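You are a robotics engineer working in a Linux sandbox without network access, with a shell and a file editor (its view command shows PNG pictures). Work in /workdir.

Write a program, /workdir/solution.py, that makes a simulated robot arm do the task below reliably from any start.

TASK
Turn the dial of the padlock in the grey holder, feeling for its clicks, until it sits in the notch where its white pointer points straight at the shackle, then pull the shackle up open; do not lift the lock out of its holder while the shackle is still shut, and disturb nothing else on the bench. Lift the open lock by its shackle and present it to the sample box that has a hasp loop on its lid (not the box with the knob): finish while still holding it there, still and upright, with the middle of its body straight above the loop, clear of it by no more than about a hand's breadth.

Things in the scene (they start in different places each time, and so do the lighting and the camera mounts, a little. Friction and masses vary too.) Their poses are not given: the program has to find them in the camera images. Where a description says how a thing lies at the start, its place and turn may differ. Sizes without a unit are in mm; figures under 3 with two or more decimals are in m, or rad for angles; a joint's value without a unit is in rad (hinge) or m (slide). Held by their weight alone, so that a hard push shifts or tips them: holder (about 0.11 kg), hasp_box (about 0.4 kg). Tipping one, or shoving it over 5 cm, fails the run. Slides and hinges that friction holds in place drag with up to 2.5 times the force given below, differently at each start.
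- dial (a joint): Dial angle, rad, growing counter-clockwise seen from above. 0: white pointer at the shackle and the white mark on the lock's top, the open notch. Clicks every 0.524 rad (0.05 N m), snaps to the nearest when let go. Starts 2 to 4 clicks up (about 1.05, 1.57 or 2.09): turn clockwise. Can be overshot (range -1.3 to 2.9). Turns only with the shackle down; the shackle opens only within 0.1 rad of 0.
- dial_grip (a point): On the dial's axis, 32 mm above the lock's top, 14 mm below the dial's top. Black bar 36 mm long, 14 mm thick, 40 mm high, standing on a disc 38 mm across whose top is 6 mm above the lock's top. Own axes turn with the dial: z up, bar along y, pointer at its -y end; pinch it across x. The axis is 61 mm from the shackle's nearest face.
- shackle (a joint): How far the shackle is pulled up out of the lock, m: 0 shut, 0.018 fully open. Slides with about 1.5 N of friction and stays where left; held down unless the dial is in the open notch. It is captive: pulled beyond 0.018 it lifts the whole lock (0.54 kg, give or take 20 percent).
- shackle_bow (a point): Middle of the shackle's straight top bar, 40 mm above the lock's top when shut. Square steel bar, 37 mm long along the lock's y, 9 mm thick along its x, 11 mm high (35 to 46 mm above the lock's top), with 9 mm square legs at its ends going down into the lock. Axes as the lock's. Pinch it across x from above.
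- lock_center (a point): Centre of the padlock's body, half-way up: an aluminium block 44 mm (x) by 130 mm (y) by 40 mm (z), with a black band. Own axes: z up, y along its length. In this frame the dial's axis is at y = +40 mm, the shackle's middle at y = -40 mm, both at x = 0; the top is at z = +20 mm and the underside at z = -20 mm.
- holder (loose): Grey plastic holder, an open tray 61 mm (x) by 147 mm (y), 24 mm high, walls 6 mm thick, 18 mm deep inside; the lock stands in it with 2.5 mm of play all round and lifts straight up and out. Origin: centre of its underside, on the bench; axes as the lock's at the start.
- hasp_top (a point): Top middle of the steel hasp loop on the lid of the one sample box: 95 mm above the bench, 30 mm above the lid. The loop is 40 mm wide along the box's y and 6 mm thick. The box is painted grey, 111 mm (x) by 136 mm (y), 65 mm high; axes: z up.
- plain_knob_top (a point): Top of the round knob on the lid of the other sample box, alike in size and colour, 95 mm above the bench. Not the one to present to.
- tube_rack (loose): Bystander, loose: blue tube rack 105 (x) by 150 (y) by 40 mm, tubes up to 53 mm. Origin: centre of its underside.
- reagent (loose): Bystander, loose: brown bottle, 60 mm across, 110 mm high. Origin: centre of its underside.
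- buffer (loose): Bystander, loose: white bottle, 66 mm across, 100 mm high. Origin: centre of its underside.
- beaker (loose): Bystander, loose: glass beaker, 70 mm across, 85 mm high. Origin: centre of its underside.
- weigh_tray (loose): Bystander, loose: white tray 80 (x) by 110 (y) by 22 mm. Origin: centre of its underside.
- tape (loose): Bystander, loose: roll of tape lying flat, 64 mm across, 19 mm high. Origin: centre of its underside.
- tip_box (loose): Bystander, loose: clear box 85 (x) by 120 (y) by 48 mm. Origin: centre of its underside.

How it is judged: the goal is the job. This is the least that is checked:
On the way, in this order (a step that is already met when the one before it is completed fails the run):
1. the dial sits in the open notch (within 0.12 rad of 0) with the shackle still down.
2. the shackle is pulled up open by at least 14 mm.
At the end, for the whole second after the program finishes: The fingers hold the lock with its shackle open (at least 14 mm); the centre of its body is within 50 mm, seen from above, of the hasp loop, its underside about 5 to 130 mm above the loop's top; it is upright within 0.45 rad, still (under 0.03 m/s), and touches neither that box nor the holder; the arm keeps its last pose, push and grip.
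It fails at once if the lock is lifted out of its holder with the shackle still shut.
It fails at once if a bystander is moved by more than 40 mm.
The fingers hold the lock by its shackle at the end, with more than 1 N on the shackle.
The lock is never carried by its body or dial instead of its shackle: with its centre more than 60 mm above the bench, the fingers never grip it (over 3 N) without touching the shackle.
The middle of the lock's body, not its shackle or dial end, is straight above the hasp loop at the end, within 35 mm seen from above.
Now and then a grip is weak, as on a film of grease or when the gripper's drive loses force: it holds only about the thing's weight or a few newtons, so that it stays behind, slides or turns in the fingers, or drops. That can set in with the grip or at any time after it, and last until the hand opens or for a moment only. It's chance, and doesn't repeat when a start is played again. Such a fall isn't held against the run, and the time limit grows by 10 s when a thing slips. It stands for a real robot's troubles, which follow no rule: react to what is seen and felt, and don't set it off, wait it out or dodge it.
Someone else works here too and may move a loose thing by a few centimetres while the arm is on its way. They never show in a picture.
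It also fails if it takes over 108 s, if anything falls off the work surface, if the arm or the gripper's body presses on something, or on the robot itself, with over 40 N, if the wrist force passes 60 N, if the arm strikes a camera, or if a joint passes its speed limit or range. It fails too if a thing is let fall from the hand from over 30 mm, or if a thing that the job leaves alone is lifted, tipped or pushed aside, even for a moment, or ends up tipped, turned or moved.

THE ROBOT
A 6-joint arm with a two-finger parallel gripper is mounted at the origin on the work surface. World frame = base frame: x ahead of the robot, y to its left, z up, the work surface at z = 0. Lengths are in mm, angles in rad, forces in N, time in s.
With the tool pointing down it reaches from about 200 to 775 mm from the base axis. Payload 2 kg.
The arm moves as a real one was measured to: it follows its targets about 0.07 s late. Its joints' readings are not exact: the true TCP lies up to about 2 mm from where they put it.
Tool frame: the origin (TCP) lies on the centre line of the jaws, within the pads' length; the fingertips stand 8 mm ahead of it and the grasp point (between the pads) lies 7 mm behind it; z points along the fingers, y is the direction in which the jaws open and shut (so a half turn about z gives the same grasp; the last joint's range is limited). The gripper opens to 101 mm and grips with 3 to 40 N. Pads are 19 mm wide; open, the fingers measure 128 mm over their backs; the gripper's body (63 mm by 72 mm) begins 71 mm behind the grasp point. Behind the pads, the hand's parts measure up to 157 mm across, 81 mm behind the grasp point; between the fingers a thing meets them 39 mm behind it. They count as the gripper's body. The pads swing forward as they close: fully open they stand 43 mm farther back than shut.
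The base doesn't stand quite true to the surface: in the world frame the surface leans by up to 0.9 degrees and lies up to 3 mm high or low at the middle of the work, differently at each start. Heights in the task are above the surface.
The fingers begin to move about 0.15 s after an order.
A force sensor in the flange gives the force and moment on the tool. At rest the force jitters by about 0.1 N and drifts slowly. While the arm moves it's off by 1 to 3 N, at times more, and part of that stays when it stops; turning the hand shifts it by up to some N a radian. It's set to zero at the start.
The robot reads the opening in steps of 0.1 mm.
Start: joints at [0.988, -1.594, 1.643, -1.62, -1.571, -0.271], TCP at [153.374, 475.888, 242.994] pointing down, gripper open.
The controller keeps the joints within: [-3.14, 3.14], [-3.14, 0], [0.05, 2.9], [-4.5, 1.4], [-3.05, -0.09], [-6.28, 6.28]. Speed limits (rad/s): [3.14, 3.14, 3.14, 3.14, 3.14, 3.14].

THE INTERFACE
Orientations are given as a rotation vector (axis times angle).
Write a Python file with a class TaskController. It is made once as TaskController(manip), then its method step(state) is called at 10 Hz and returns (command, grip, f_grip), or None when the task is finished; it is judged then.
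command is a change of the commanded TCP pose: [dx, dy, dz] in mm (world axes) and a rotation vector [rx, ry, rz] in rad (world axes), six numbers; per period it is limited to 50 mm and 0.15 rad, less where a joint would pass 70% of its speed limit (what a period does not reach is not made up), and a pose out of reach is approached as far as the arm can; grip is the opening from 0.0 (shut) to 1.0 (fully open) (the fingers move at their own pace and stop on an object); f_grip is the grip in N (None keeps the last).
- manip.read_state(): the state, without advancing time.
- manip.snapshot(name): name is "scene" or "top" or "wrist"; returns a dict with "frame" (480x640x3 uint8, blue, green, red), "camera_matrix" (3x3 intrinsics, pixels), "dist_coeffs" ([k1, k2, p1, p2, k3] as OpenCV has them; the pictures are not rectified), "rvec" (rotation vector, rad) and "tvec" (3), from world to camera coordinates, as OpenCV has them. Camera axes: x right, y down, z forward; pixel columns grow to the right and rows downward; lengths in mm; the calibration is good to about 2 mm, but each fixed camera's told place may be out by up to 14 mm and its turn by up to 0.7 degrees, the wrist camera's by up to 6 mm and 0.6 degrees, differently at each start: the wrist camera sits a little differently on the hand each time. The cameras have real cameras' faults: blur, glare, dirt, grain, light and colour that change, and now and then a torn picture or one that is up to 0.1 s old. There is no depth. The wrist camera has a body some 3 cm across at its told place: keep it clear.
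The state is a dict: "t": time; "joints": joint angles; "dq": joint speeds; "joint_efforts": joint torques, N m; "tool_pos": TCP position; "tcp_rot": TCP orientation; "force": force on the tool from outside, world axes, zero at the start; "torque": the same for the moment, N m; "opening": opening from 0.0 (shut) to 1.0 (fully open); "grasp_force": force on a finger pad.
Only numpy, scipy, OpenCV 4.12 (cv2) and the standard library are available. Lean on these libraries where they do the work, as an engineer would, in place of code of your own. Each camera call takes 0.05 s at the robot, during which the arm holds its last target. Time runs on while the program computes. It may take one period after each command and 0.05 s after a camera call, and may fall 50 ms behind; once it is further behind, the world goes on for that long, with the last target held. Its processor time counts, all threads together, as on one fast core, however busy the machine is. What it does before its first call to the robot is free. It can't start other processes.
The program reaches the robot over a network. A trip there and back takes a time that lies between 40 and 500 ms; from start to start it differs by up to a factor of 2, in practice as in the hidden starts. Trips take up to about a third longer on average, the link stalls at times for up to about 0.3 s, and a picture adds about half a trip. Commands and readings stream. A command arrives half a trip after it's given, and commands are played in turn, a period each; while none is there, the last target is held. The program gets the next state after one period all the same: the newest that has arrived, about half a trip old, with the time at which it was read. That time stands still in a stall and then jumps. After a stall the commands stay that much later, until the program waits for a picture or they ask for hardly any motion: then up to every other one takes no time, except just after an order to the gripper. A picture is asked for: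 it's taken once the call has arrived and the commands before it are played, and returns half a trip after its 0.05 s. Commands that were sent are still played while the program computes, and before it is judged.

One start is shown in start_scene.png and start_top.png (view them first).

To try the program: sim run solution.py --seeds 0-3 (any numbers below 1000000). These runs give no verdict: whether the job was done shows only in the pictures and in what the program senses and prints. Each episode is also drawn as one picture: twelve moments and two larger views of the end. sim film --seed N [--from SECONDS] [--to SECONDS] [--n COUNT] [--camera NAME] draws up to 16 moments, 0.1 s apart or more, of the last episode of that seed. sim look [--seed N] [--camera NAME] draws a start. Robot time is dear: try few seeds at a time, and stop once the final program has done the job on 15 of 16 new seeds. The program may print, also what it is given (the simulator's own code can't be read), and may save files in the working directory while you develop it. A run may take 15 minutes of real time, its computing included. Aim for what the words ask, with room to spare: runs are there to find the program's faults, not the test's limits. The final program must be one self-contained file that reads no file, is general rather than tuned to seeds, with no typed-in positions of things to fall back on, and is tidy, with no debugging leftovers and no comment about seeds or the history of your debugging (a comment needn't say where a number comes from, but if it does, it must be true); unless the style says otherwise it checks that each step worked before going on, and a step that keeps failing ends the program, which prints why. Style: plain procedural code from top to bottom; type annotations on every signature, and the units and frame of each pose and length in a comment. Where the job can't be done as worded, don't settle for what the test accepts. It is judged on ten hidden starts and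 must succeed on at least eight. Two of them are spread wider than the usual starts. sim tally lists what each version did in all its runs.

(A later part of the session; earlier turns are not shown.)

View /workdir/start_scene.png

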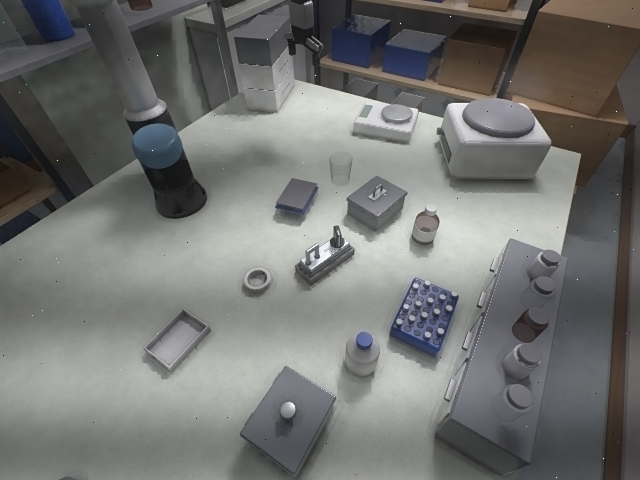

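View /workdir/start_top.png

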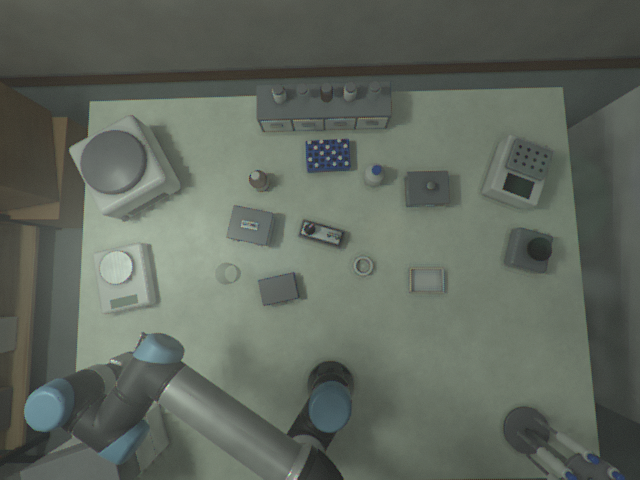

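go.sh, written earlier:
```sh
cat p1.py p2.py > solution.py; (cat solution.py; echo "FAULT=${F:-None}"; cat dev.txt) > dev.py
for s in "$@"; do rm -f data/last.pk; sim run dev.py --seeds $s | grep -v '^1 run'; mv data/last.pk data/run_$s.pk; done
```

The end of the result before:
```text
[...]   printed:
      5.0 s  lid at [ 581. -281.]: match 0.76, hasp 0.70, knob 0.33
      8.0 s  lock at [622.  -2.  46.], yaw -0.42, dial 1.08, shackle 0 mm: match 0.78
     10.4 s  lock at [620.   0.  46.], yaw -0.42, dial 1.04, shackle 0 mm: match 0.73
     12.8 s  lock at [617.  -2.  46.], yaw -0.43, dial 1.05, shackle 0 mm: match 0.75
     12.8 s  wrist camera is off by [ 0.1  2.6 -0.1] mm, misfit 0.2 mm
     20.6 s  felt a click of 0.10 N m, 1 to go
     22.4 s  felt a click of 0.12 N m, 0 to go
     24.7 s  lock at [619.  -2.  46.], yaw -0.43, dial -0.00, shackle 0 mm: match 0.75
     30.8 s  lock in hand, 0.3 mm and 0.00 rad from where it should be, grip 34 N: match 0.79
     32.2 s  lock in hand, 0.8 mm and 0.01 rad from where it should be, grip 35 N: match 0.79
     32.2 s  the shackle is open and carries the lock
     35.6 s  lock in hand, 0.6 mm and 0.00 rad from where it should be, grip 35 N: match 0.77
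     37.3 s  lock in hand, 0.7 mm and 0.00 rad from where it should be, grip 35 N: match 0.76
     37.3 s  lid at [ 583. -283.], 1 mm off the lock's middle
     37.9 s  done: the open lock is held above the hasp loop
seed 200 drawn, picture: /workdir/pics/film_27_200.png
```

```bash
cd /workdir; sim run solution.py --seeds 201-206 > r1.txt; grep -Ev 'lock at|felt a click of 0.(0[6-9]|[12])|drawn|printed' r1.txt
```

```text
seed 201: ran (44.69 s, 0.75 s of it while the program computed)
  peaks (forces smoothed over 0.04 s; joint_speed as a share of its limit): {'wrist_N': 14.06, 'joint_speed': 0.43}
      4.7 s  lid at [ 449. -267.]: match 0.62, hasp 0.15, knob 0.84
      8.0 s  lid at [676. 216.]: match 0.67, hasp 0.71, knob 0.31
     15.4 s  wrist camera is off by [ 2.3  0.4 -5.2] mm, misfit 0.3 mm
     36.9 s  lock in hand, 1.5 mm and 0.01 rad from where it should be, grip 34 N: match 0.80
     38.2 s  lock in hand, 1.8 mm and 0.01 rad from where it should be, grip 35 N: match 0.80
     38.2 s  the shackle is open and carries the lock
     41.0 s  lock in hand, 0.3 mm and 0.00 rad from where it should be, grip 35 N: match 0.80
     42.6 s  lock in hand, 0.3 mm and 0.00 rad from where it should be, grip 35 N: match 0.74
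     42.6 s  lid at [680. 219.], 5 mm off the lock's middle
     43.2 s  done: the open lock is held above the hasp loop
seed 202: ran (37.87 s, 0.6 s of it while the program computed)
  peaks (forces smoothed over 0.04 s; joint_speed as a share of its limit): {'wrist_N': 11.31, 'joint_speed': 0.41}
      3.9 s  lid at [652. 192.]: match 0.70, hasp 0.58, knob 0.33
     11.9 s  wrist camera is off by [ 6.1  2.8 -4.7] mm, misfit 0.1 mm
     29.8 s  lock in hand, 0.7 mm and 0.00 rad from where it should be, grip 34 N: match 0.82
     31.1 s  lock in hand, 0.6 mm and 0.00 rad from where it should be, grip 35 N: match 0.81
     31.1 s  the shackle is open and carries the lock
     34.1 s  lock in hand, 0.4 mm and 0.00 rad from where it should be, grip 35 N: match 0.80
     35.8 s  lock in hand, 0.5 mm and 0.00 rad from where it should be, grip 35 N: match 0.79
     35.8 s  lid at [658. 197.], 1 mm off the lock's middle
     36.4 s  done: the open lock is held above the hasp loop
seed 203: ran (41.9 s, 0.66 s of it while the program computed)
  peaks (forces smoothed over 0.04 s; joint_speed as a share of its limit): {'wrist_N': 12.63, 'joint_speed': 0.43}; upsets: ['hasp_box was moved 23 mm at 2.4 s']
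      3.0 s  lid at [447. 296.]: match 0.70, hasp 0.73, knob 0.40
     11.2 s  wrist camera is off by [ 2.9 -0.4 -4.2] mm, misfit 0.3 mm
     32.7 s  lock in hand, 1.2 mm and 0.01 rad from where it should be, grip 34 N: match 0.80
     34.1 s  lock in hand, 0.8 mm and 0.01 rad from where it should be, grip 36 N: match 0.81
     34.1 s  the shackle is open and carries the lock
     37.9 s  lock in hand, 0.2 mm and 0.00 rad from where it should be, grip 36 N: match 0.76
     39.7 s  lock in hand, 0.2 mm and 0.00 rad from where it should be, grip 36 N: match 0.77
     39.7 s  lid at [447. 300.], 1 mm off the lock's middle
     40.4 s  done: the open lock is held above the hasp loop
seed 204: ran (47.63 s, 0.54 s of it while the program computed)
  peaks (forces smoothed over 0.04 s; joint_speed as a share of its limit): {'wrist_N': 13.36, 'joint_speed': 0.51}
      5.5 s  lid at [ 625. -328.]: match 0.65, hasp 0.61, knob 0.33
     14.1 s  wrist camera is off by [ 2.6  2.3 -1.4] mm, misfit 0.1 mm
     37.7 s  lock in hand, 0.3 mm and 0.01 rad from where it should be, grip 34 N: match 0.80
     39.4 s  lock in hand, 2.0 mm and 0.02 rad from where it should be, grip 36 N: match 0.80
     39.4 s  the shackle is open and carries the lock
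     43.4 s  lock in hand, 0.5 mm and 0.01 rad from where it should be, grip 36 N: match 0.82
     45.4 s  lock in hand, 0.5 mm and 0.01 rad from where it should be, grip 36 N: match 0.77
     45.4 s  lid at [ 628. -328.], 4 mm off the lock's middle
     46.1 s  done: the open lock is held above the hasp loop
seed 205: ran (42.15 s, 0.78 s of it while the program computed)
  peaks (forces smoothed over 0.04 s; joint_speed as a share of its limit): {'wrist_N': 11.59, 'joint_speed': 0.41}; upsets: ['hasp_box was moved 21 mm at 3.2 s']
      4.0 s  lid at [651. 214.]: match 0.65, hasp 0.65, knob 0.46
     12.4 s  wrist camera is off by [-3.4  2.7  0.3] mm, misfit 0.3 mm
     32.9 s  lock in hand, 0.7 mm and 0.01 rad from where it should be, grip 34 N: match 0.79
     34.3 s  lock in hand, 3.1 mm and 0.02 rad from where it should be, grip 36 N: match 0.81
     34.3 s  the shackle is open and carries the lock
     38.3 s  lock in hand, 1.7 mm and 0.01 rad from where it should be, grip 36 N: match 0.81
     40.0 s  lock in hand, 0.8 mm and 0.01 rad from where it should be, grip 36 N: match 0.77
     40.0 s  lid at [655. 208.], 3 mm off the lock's middle
     40.6 s  done: the open lock is held above the hasp loop
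seed 206: ran (45.17 s, 0.79 s of it while the program computed)
  peaks (forces smoothed over 0.04 s; joint_speed as a share of its limit): {'wrist_N': 13.39, 'joint_speed': 0.42}; upsets: ['hasp_box was moved 22 mm at 3.5 s']
      4.1 s  lid at [635. 303.]: match 0.63, hasp 0.77, knob 0.43
     13.1 s  wrist camera is off by [-0.6  0.9 -5.3] mm, misfit 0.8 mm
     35.2 s  lock in hand, 0.2 mm and 0.00 rad from where it should be, grip 34 N: match 0.77
     36.9 s  lock in hand, 1.9 mm and 0.01 rad from where it should be, grip 36 N: match 0.78
     36.9 s  the shackle is open and carries the lock
     40.8 s  lock in hand, 0.4 mm and 0.01 rad from where it should be, grip 36 N: match 0.79
     42.8 s  lock in hand, 0.4 mm and 0.01 rad from where it should be, grip 36 N: match 0.77
     42.8 s  lid at [637. 302.], 4 mm off the lock's middle
     43.5 s  done: the open lock is held above the hasp loop
6 run
```

```bash
cd /workdir; sim run solution.py --seeds 207-212 > r2.txt; grep -Ev 'lock at|felt a click of 0.(0[6-9]|[12])|drawn|printed' r2.txt; grep -h 'lock at' r1.txt r2.txt | awk '{print}' | grep -o 'yaw.*dial [-0-9.]*' | paste -sd' ' | fold -w 200
python3 -c "
import cv2,numpy as np,glob
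S=[46,51,57]+list(range(200,213))
I=[]
for s in S:
    f=cv2.imread(sorted(glob.glob(f'pics/film_*_{s}.png'))[-1])
    a=f[675:1125,150:500]; b=cv2.resize(f[450:675,900:1200],(350,262))
    c=np.vstack([a[:330],b]); cv2.putText(c,str(s),(5,40),0,.8,(0,0,255),2); I.append(c)
I+= [I[0]*0]*2
cv2.imwrite('m.png',np.vstack([np.hstack(I[i:i+6]) for i in range(0,18,6)]))"
```

View /workdir/m.png

```text
seed 207: ran (40.44 s, 0.94 s of it while the program computed)
  peaks (forces smoothed over 0.04 s; joint_speed as a share of its limit): {'wrist_N': 12.68, 'joint_speed': 0.42}; upsets: ['hasp_box was moved 16 mm at 2.3 s']
      3.4 s  lid at [528. 372.]: match 0.69, hasp 0.77, knob 0.41
     11.3 s  wrist camera is off by [-3.8  3.8  0.9] mm, misfit 0.1 mm
     31.5 s  lock in hand, 0.6 mm and 0.01 rad from where it should be, grip 34 N: match 0.79
     32.9 s  lock in hand, 1.2 mm and 0.01 rad from where it should be, grip 36 N: match 0.80
     32.9 s  the shackle is open and carries the lock
     36.7 s  lock in hand, 0.3 mm and 0.00 rad from where it should be, grip 36 N: match 0.79
     38.4 s  lock in hand, 0.4 mm and 0.00 rad from where it should be, grip 36 N: match 0.76
     38.4 s  lid at [530. 367.], 1 mm off the lock's middle
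     38.9 s  done: the open lock is held above the hasp loop
seed 208: ran (38.58 s, 1.07 s of it while the program computed)
  peaks (forces smoothed over 0.04 s; joint_speed as a share of its limit): {'wrist_N': 10.41, 'joint_speed': 0.41}
      3.8 s  lid at [599. 303.]: match 0.69, hasp 0.63, knob 0.27
     12.0 s  wrist camera is off by [-1.6 -2.9  1.7] mm, misfit 0.2 mm
     29.3 s  lock in hand, 1.0 mm and 0.01 rad from where it should be, grip 34 N: match 0.80
     30.8 s  lock in hand, 0.8 mm and 0.00 rad from where it should be, grip 36 N: match 0.80
     30.8 s  the shackle is open and carries the lock
     34.8 s  lock in hand, 1.1 mm and 0.01 rad from where it should be, grip 36 N: match 0.78
     36.5 s  lock in hand, 0.6 mm and 0.00 rad from where it should be, grip 36 N: match 0.75
     36.5 s  lid at [596. 303.], 1 mm off the lock's middle
     37.1 s  done: the open lock is held above the hasp loop
seed 209: ran (38.32 s, 0.87 s of it while the program computed)
  peaks (forces smoothed over 0.04 s; joint_speed as a share of its limit): {'wrist_N': 10.46, 'joint_speed': 0.4}
      3.6 s  lid at [455. 203.]: match 0.73, hasp 0.68, knob 0.36
     11.8 s  wrist camera is off by [0.5 2.  2.3] mm, misfit 0.1 mm
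     29.7 s  lock in hand, 1.7 mm and 0.01 rad from where it should be, grip 34 N: match 0.80
     31.0 s  lock in hand, 0.5 mm and 0.01 rad from where it should be, grip 36 N: match 0.79
     31.0 s  the shackle is open and carries the lock
     34.7 s  lock in hand, 0.5 mm and 0.00 rad from where it should be, grip 36 N: match 0.82
     36.3 s  lock in hand, 0.4 mm and 0.00 rad from where it should be, grip 36 N: match 0.78
     36.3 s  lid at [457. 204.], 1 mm off the lock's middle
     36.8 s  done: the open lock is held above the hasp loop
seed 210: ran (43.63 s, 0.86 s of it while the program computed)
  peaks (forces smoothed over 0.04 s; joint_speed as a share of its limit): {'wrist_N': 13.04, 'joint_speed': 0.41}; upsets: ['hasp_box was moved 23 mm at 3.4 s']
      4.2 s  lid at [649. 218.]: match 0.64, hasp 0.65, knob 0.34
     12.6 s  wrist camera is off by [ 4.  -2.6 -1.1] mm, misfit 0.3 mm
     35.0 s  lock in hand, 0.6 mm and 0.00 rad from where it should be, grip 34 N: match 0.72
     36.4 s  lock in hand, 0.5 mm and 0.01 rad from where it should be, grip 35 N: match 0.78
     36.4 s  the shackle is open and carries the lock
     39.7 s  lock in hand, 0.4 mm and 0.00 rad from where it should be, grip 35 N: match 0.76
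     41.5 s  lock in hand, 0.7 mm and 0.00 rad from where it should be, grip 35 N: match 0.71
     41.5 s  lid at [647. 225.], 4 mm off the lock's middle
     42.1 s  done: the open lock is held above the hasp loop
seed 211: ran (38.85 s, 0.51 s of it while the program computed)
  peaks (forces smoothed over 0.04 s; joint_speed as a share of its limit): {'wrist_N': 10.03, 'joint_speed': 0.41}; upsets: ['hasp_box was moved 22 mm at 2.3 s']
      3.0 s  lid at [479. 306.]: match 0.57, hasp 0.65, knob 0.31
     11.3 s  wrist camera is off by [-0.9  0.7 -3.8] mm, misfit 0.1 mm
     29.2 s  lock in hand, 0.9 mm and 0.00 rad from where it should be, grip 34 N: match 0.81
     30.4 s  lock in hand, 1.4 mm and 0.01 rad from where it should be, grip 36 N: match 0.81
     30.4 s  the shackle is open and carries the lock
     35.1 s  lock in hand, 0.3 mm and 0.00 rad from where it should be, grip 36 N: match 0.81
     36.8 s  lock in hand, 0.3 mm and 0.00 rad from where it should be, grip 36 N: match 0.79
     36.8 s  lid at [479. 305.], 3 mm off the lock's middle
     37.4 s  done: the open lock is held above the hasp loop
seed 212: ran (43.05 s, 0.72 s of it while the program computed)
  peaks (forces smoothed over 0.04 s; joint_speed as a share of its limit): {'wrist_N': 12.42, 'joint_speed': 0.41}
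      3.4 s  lid at [459. 327.]: match 0.70, hasp 0.57, knob 0.28
     12.4 s  wrist camera is off by [7.4 3.8 4.5] mm, misfit 0.2 mm
     32.8 s  lock in hand, 1.3 mm and 0.00 rad from where it should be, grip 34 N: match 0.78
     34.5 s  lock in hand, 0.6 mm and 0.01 rad from where it should be, grip 35 N: match 0.76
     34.5 s  the shackle is open and carries the lock
     38.7 s  lock in hand, 0.4 mm and 0.00 rad from where it should be, grip 35 N: match 0.79
     40.7 s  lock in hand, 0.3 mm and 0.00 rad from where it should be, grip 35 N: match 0.79
     40.7 s  lid at [464. 333.], 3 mm off the lock's middle
     41.4 s  done: the open lock is held above the hasp loop
6 run
yaw -0.04, dial 2.13 yaw -0.04, dial 2.12 yaw -0.04, dial 2.09 yaw -0.08, dial 0.00 yaw 0.01, dial 1.09 yaw 0.00, dial 1.05 yaw 0.00, dial 1.05 yaw -0.00, dial -0.00 yaw -0.27, dial 2.12 yaw -0.27, di
al 2.11 yaw -0.27, dial 2.09 yaw -0.28, dial -0.01 yaw -0.14, dial 2.15 yaw -0.14, dial 2.13 yaw -0.14, dial 2.09 yaw -0.16, dial 0.01 yaw -0.03, dial 1.62 yaw -0.02, dial 1.60 yaw -0.02, dial 1.57 ya
w -0.03, dial -0.00 yaw -0.03, dial 1.63 yaw -0.04, dial 1.61 yaw -0.03, dial 1.57 yaw -0.04, dial -0.00 yaw 0.29, dial 1.84 yaw 0.30, dial 1.85 yaw 0.30, dial 1.81 yaw 0.29, dial 0.00 yaw -0.11, dial
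 1.09 yaw -0.11, dial 1.06 yaw -0.10, dial 1.05 yaw -0.12, dial -0.00 yaw -0.44, dial 1.10 yaw -0.44, dial 1.04 yaw -0.44, dial 1.04 yaw -0.45, dial -0.00 yaw 0.36, dial 2.14 yaw 0.36, dial 2.14 yaw 0
.36, dial 2.09 yaw 0.34, dial 0.01 yaw -0.34, dial 1.10 yaw -0.33, dial 1.04 yaw -0.34, dial 1.04 yaw -0.35, dial 0.00 yaw 0.30, dial 1.09 yaw 0.31, dial 1.07 yaw 0.31, dial 1.03 yaw 0.26, dial -0.00
```

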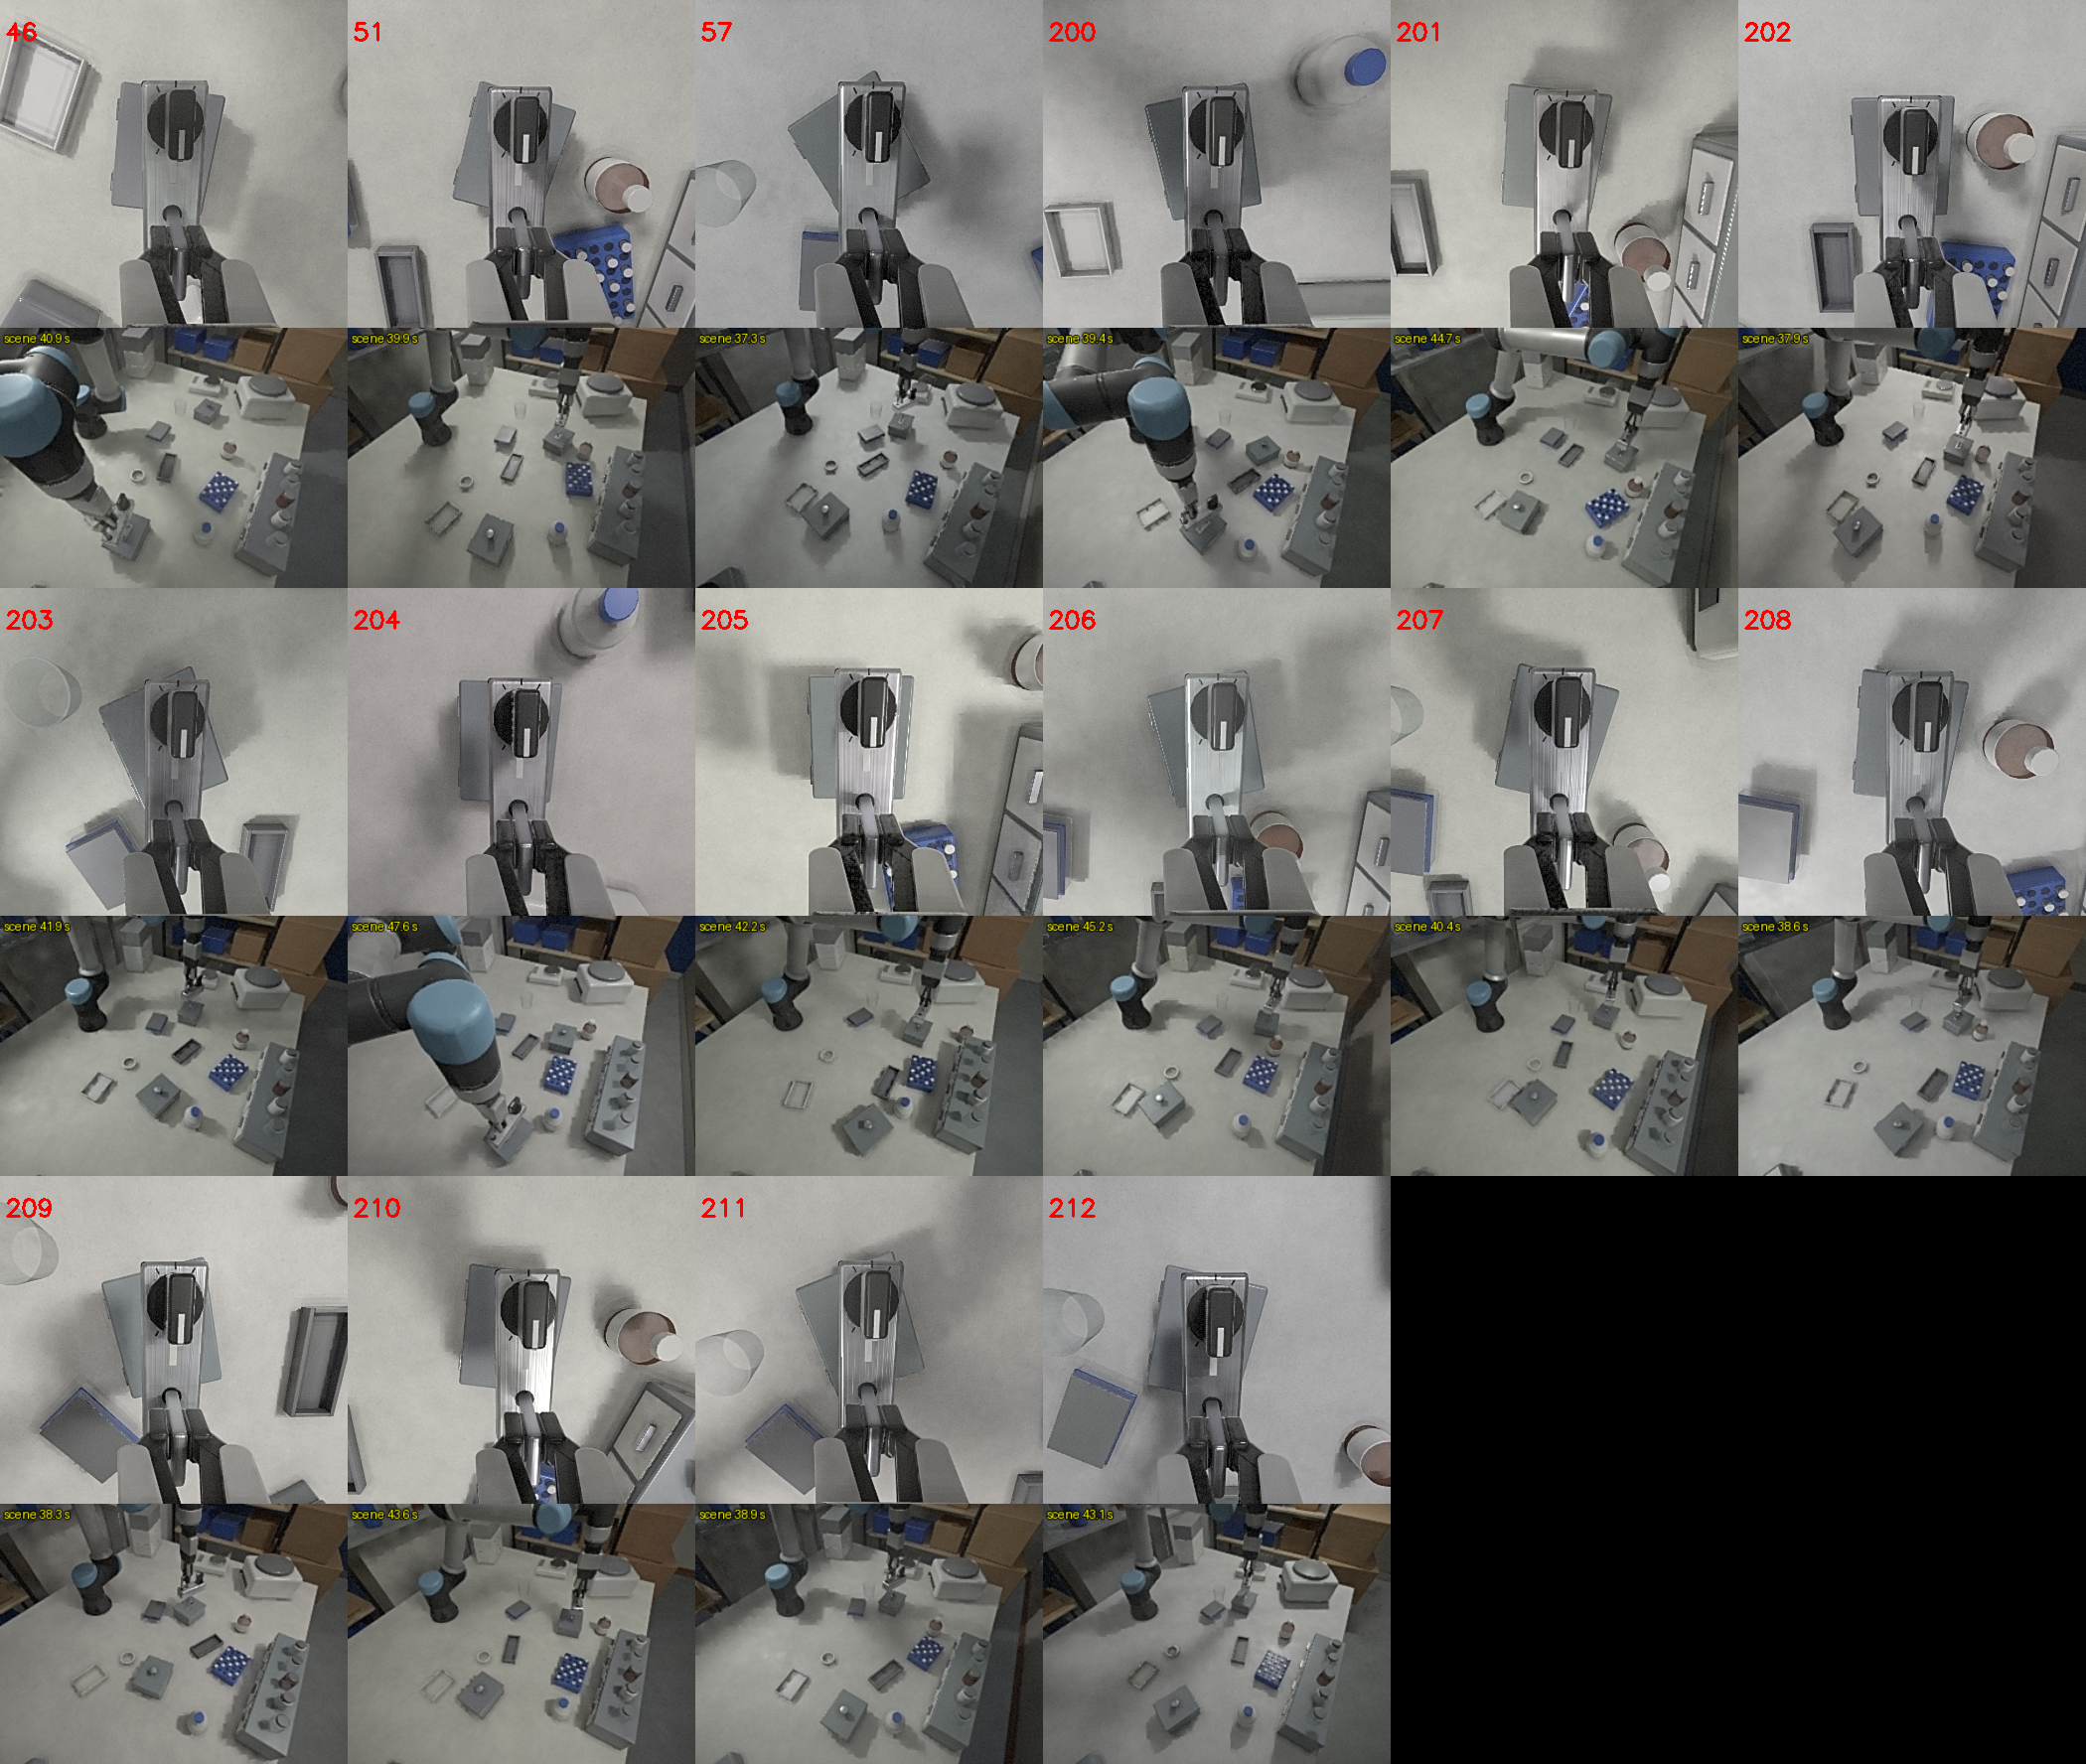

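```bash
cd /workdir; sim tally; grep -nE 'open\(|pickle|seed|FAULT|import ' solution.py; wc -l solution.py; mkdir -p dev; mv p1.py p2.py ba.py t_*.py v.py vis.py sh.py go.sh dev.py dev.txt probe.py r?.txt m*.png data tops wr dev/; ls
```

```text
versions 1-2: 6 runs
version 3, dev.py: 1 runs, on seeds 1; peak wrist force 6 N, highest fall 0 mm, largest shift of a thing to be left alone 0 mm
version 4, dev.py: 4 runs, on seeds 2-3,9,27; peak wrist force 7 N, highest fall 0 mm, largest shift of a thing to be left alone 6 mm
version 5, dev.py: 1 runs, on seeds 2; peak wrist force 12 N, highest fall 0 mm, largest shift of a thing to be left alone 0 mm
version 6, dev.py: 1 runs, on seeds 3; peak wrist force 15 N, highest fall 81 mm, largest shift of a thing to be left alone 0 mm
version 7, dev.py: 1 runs, on seeds 5; peak wrist force 12 N, highest fall 0 mm, largest shift of a thing to be left alone 0 mm
version 8, dev.py: 1 runs, on seeds 6; peak wrist force 10 N, highest fall 0 mm, largest shift of a thing to be left alone 0 mm
version 9, dev.py: 1 runs, on seeds 7; peak wrist force 12 N, highest fall 66 mm, largest shift of a thing to be left alone 1 mm
version 10, dev.py: 1 runs, on seeds 8; peak wrist force 13 N, highest fall 31 mm, largest shift of a thing to be left alone 0 mm
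version 11, dev.py: 1 runs, on seeds 10; peak wrist force 11 N, highest fall 21 mm, largest shift of a thing to be left alone 0 mm
version 12, dev.py: 1 runs, on seeds 10; peak wrist force 12 N, highest fall 36 mm, largest shift of a thing to be left alone 42 mm
version 13, solution.py: 4 runs, on seeds 100-103; peak wrist force 13 N, highest fall 0 mm, largest shift of a thing to be left alone 0 mm
version 14, solution.py as it stands: 16 runs, on seeds 46,51,57,200-212; peak wrist force 14 N, highest fall 0 mm, largest shift of a thing to be left alone 0 mm
11:from dataclasses import dataclass, field
12:from typing import Any, Callable, Generator, Optional, Sequence
14:import cv2
15:import numpy as np
16:from scipy.ndimage import map_coordinates
17:from scipy.optimize import least_squares
18:from scipy.spatial.transform import Rotation
823:def pull_open(robot: Robot, lock: Lock) -> Steps:
928:        if (yield from pull_open(robot, lock)):
952 solution.py
dev
pics
solution.py
start_scene.png
start_top.png
```

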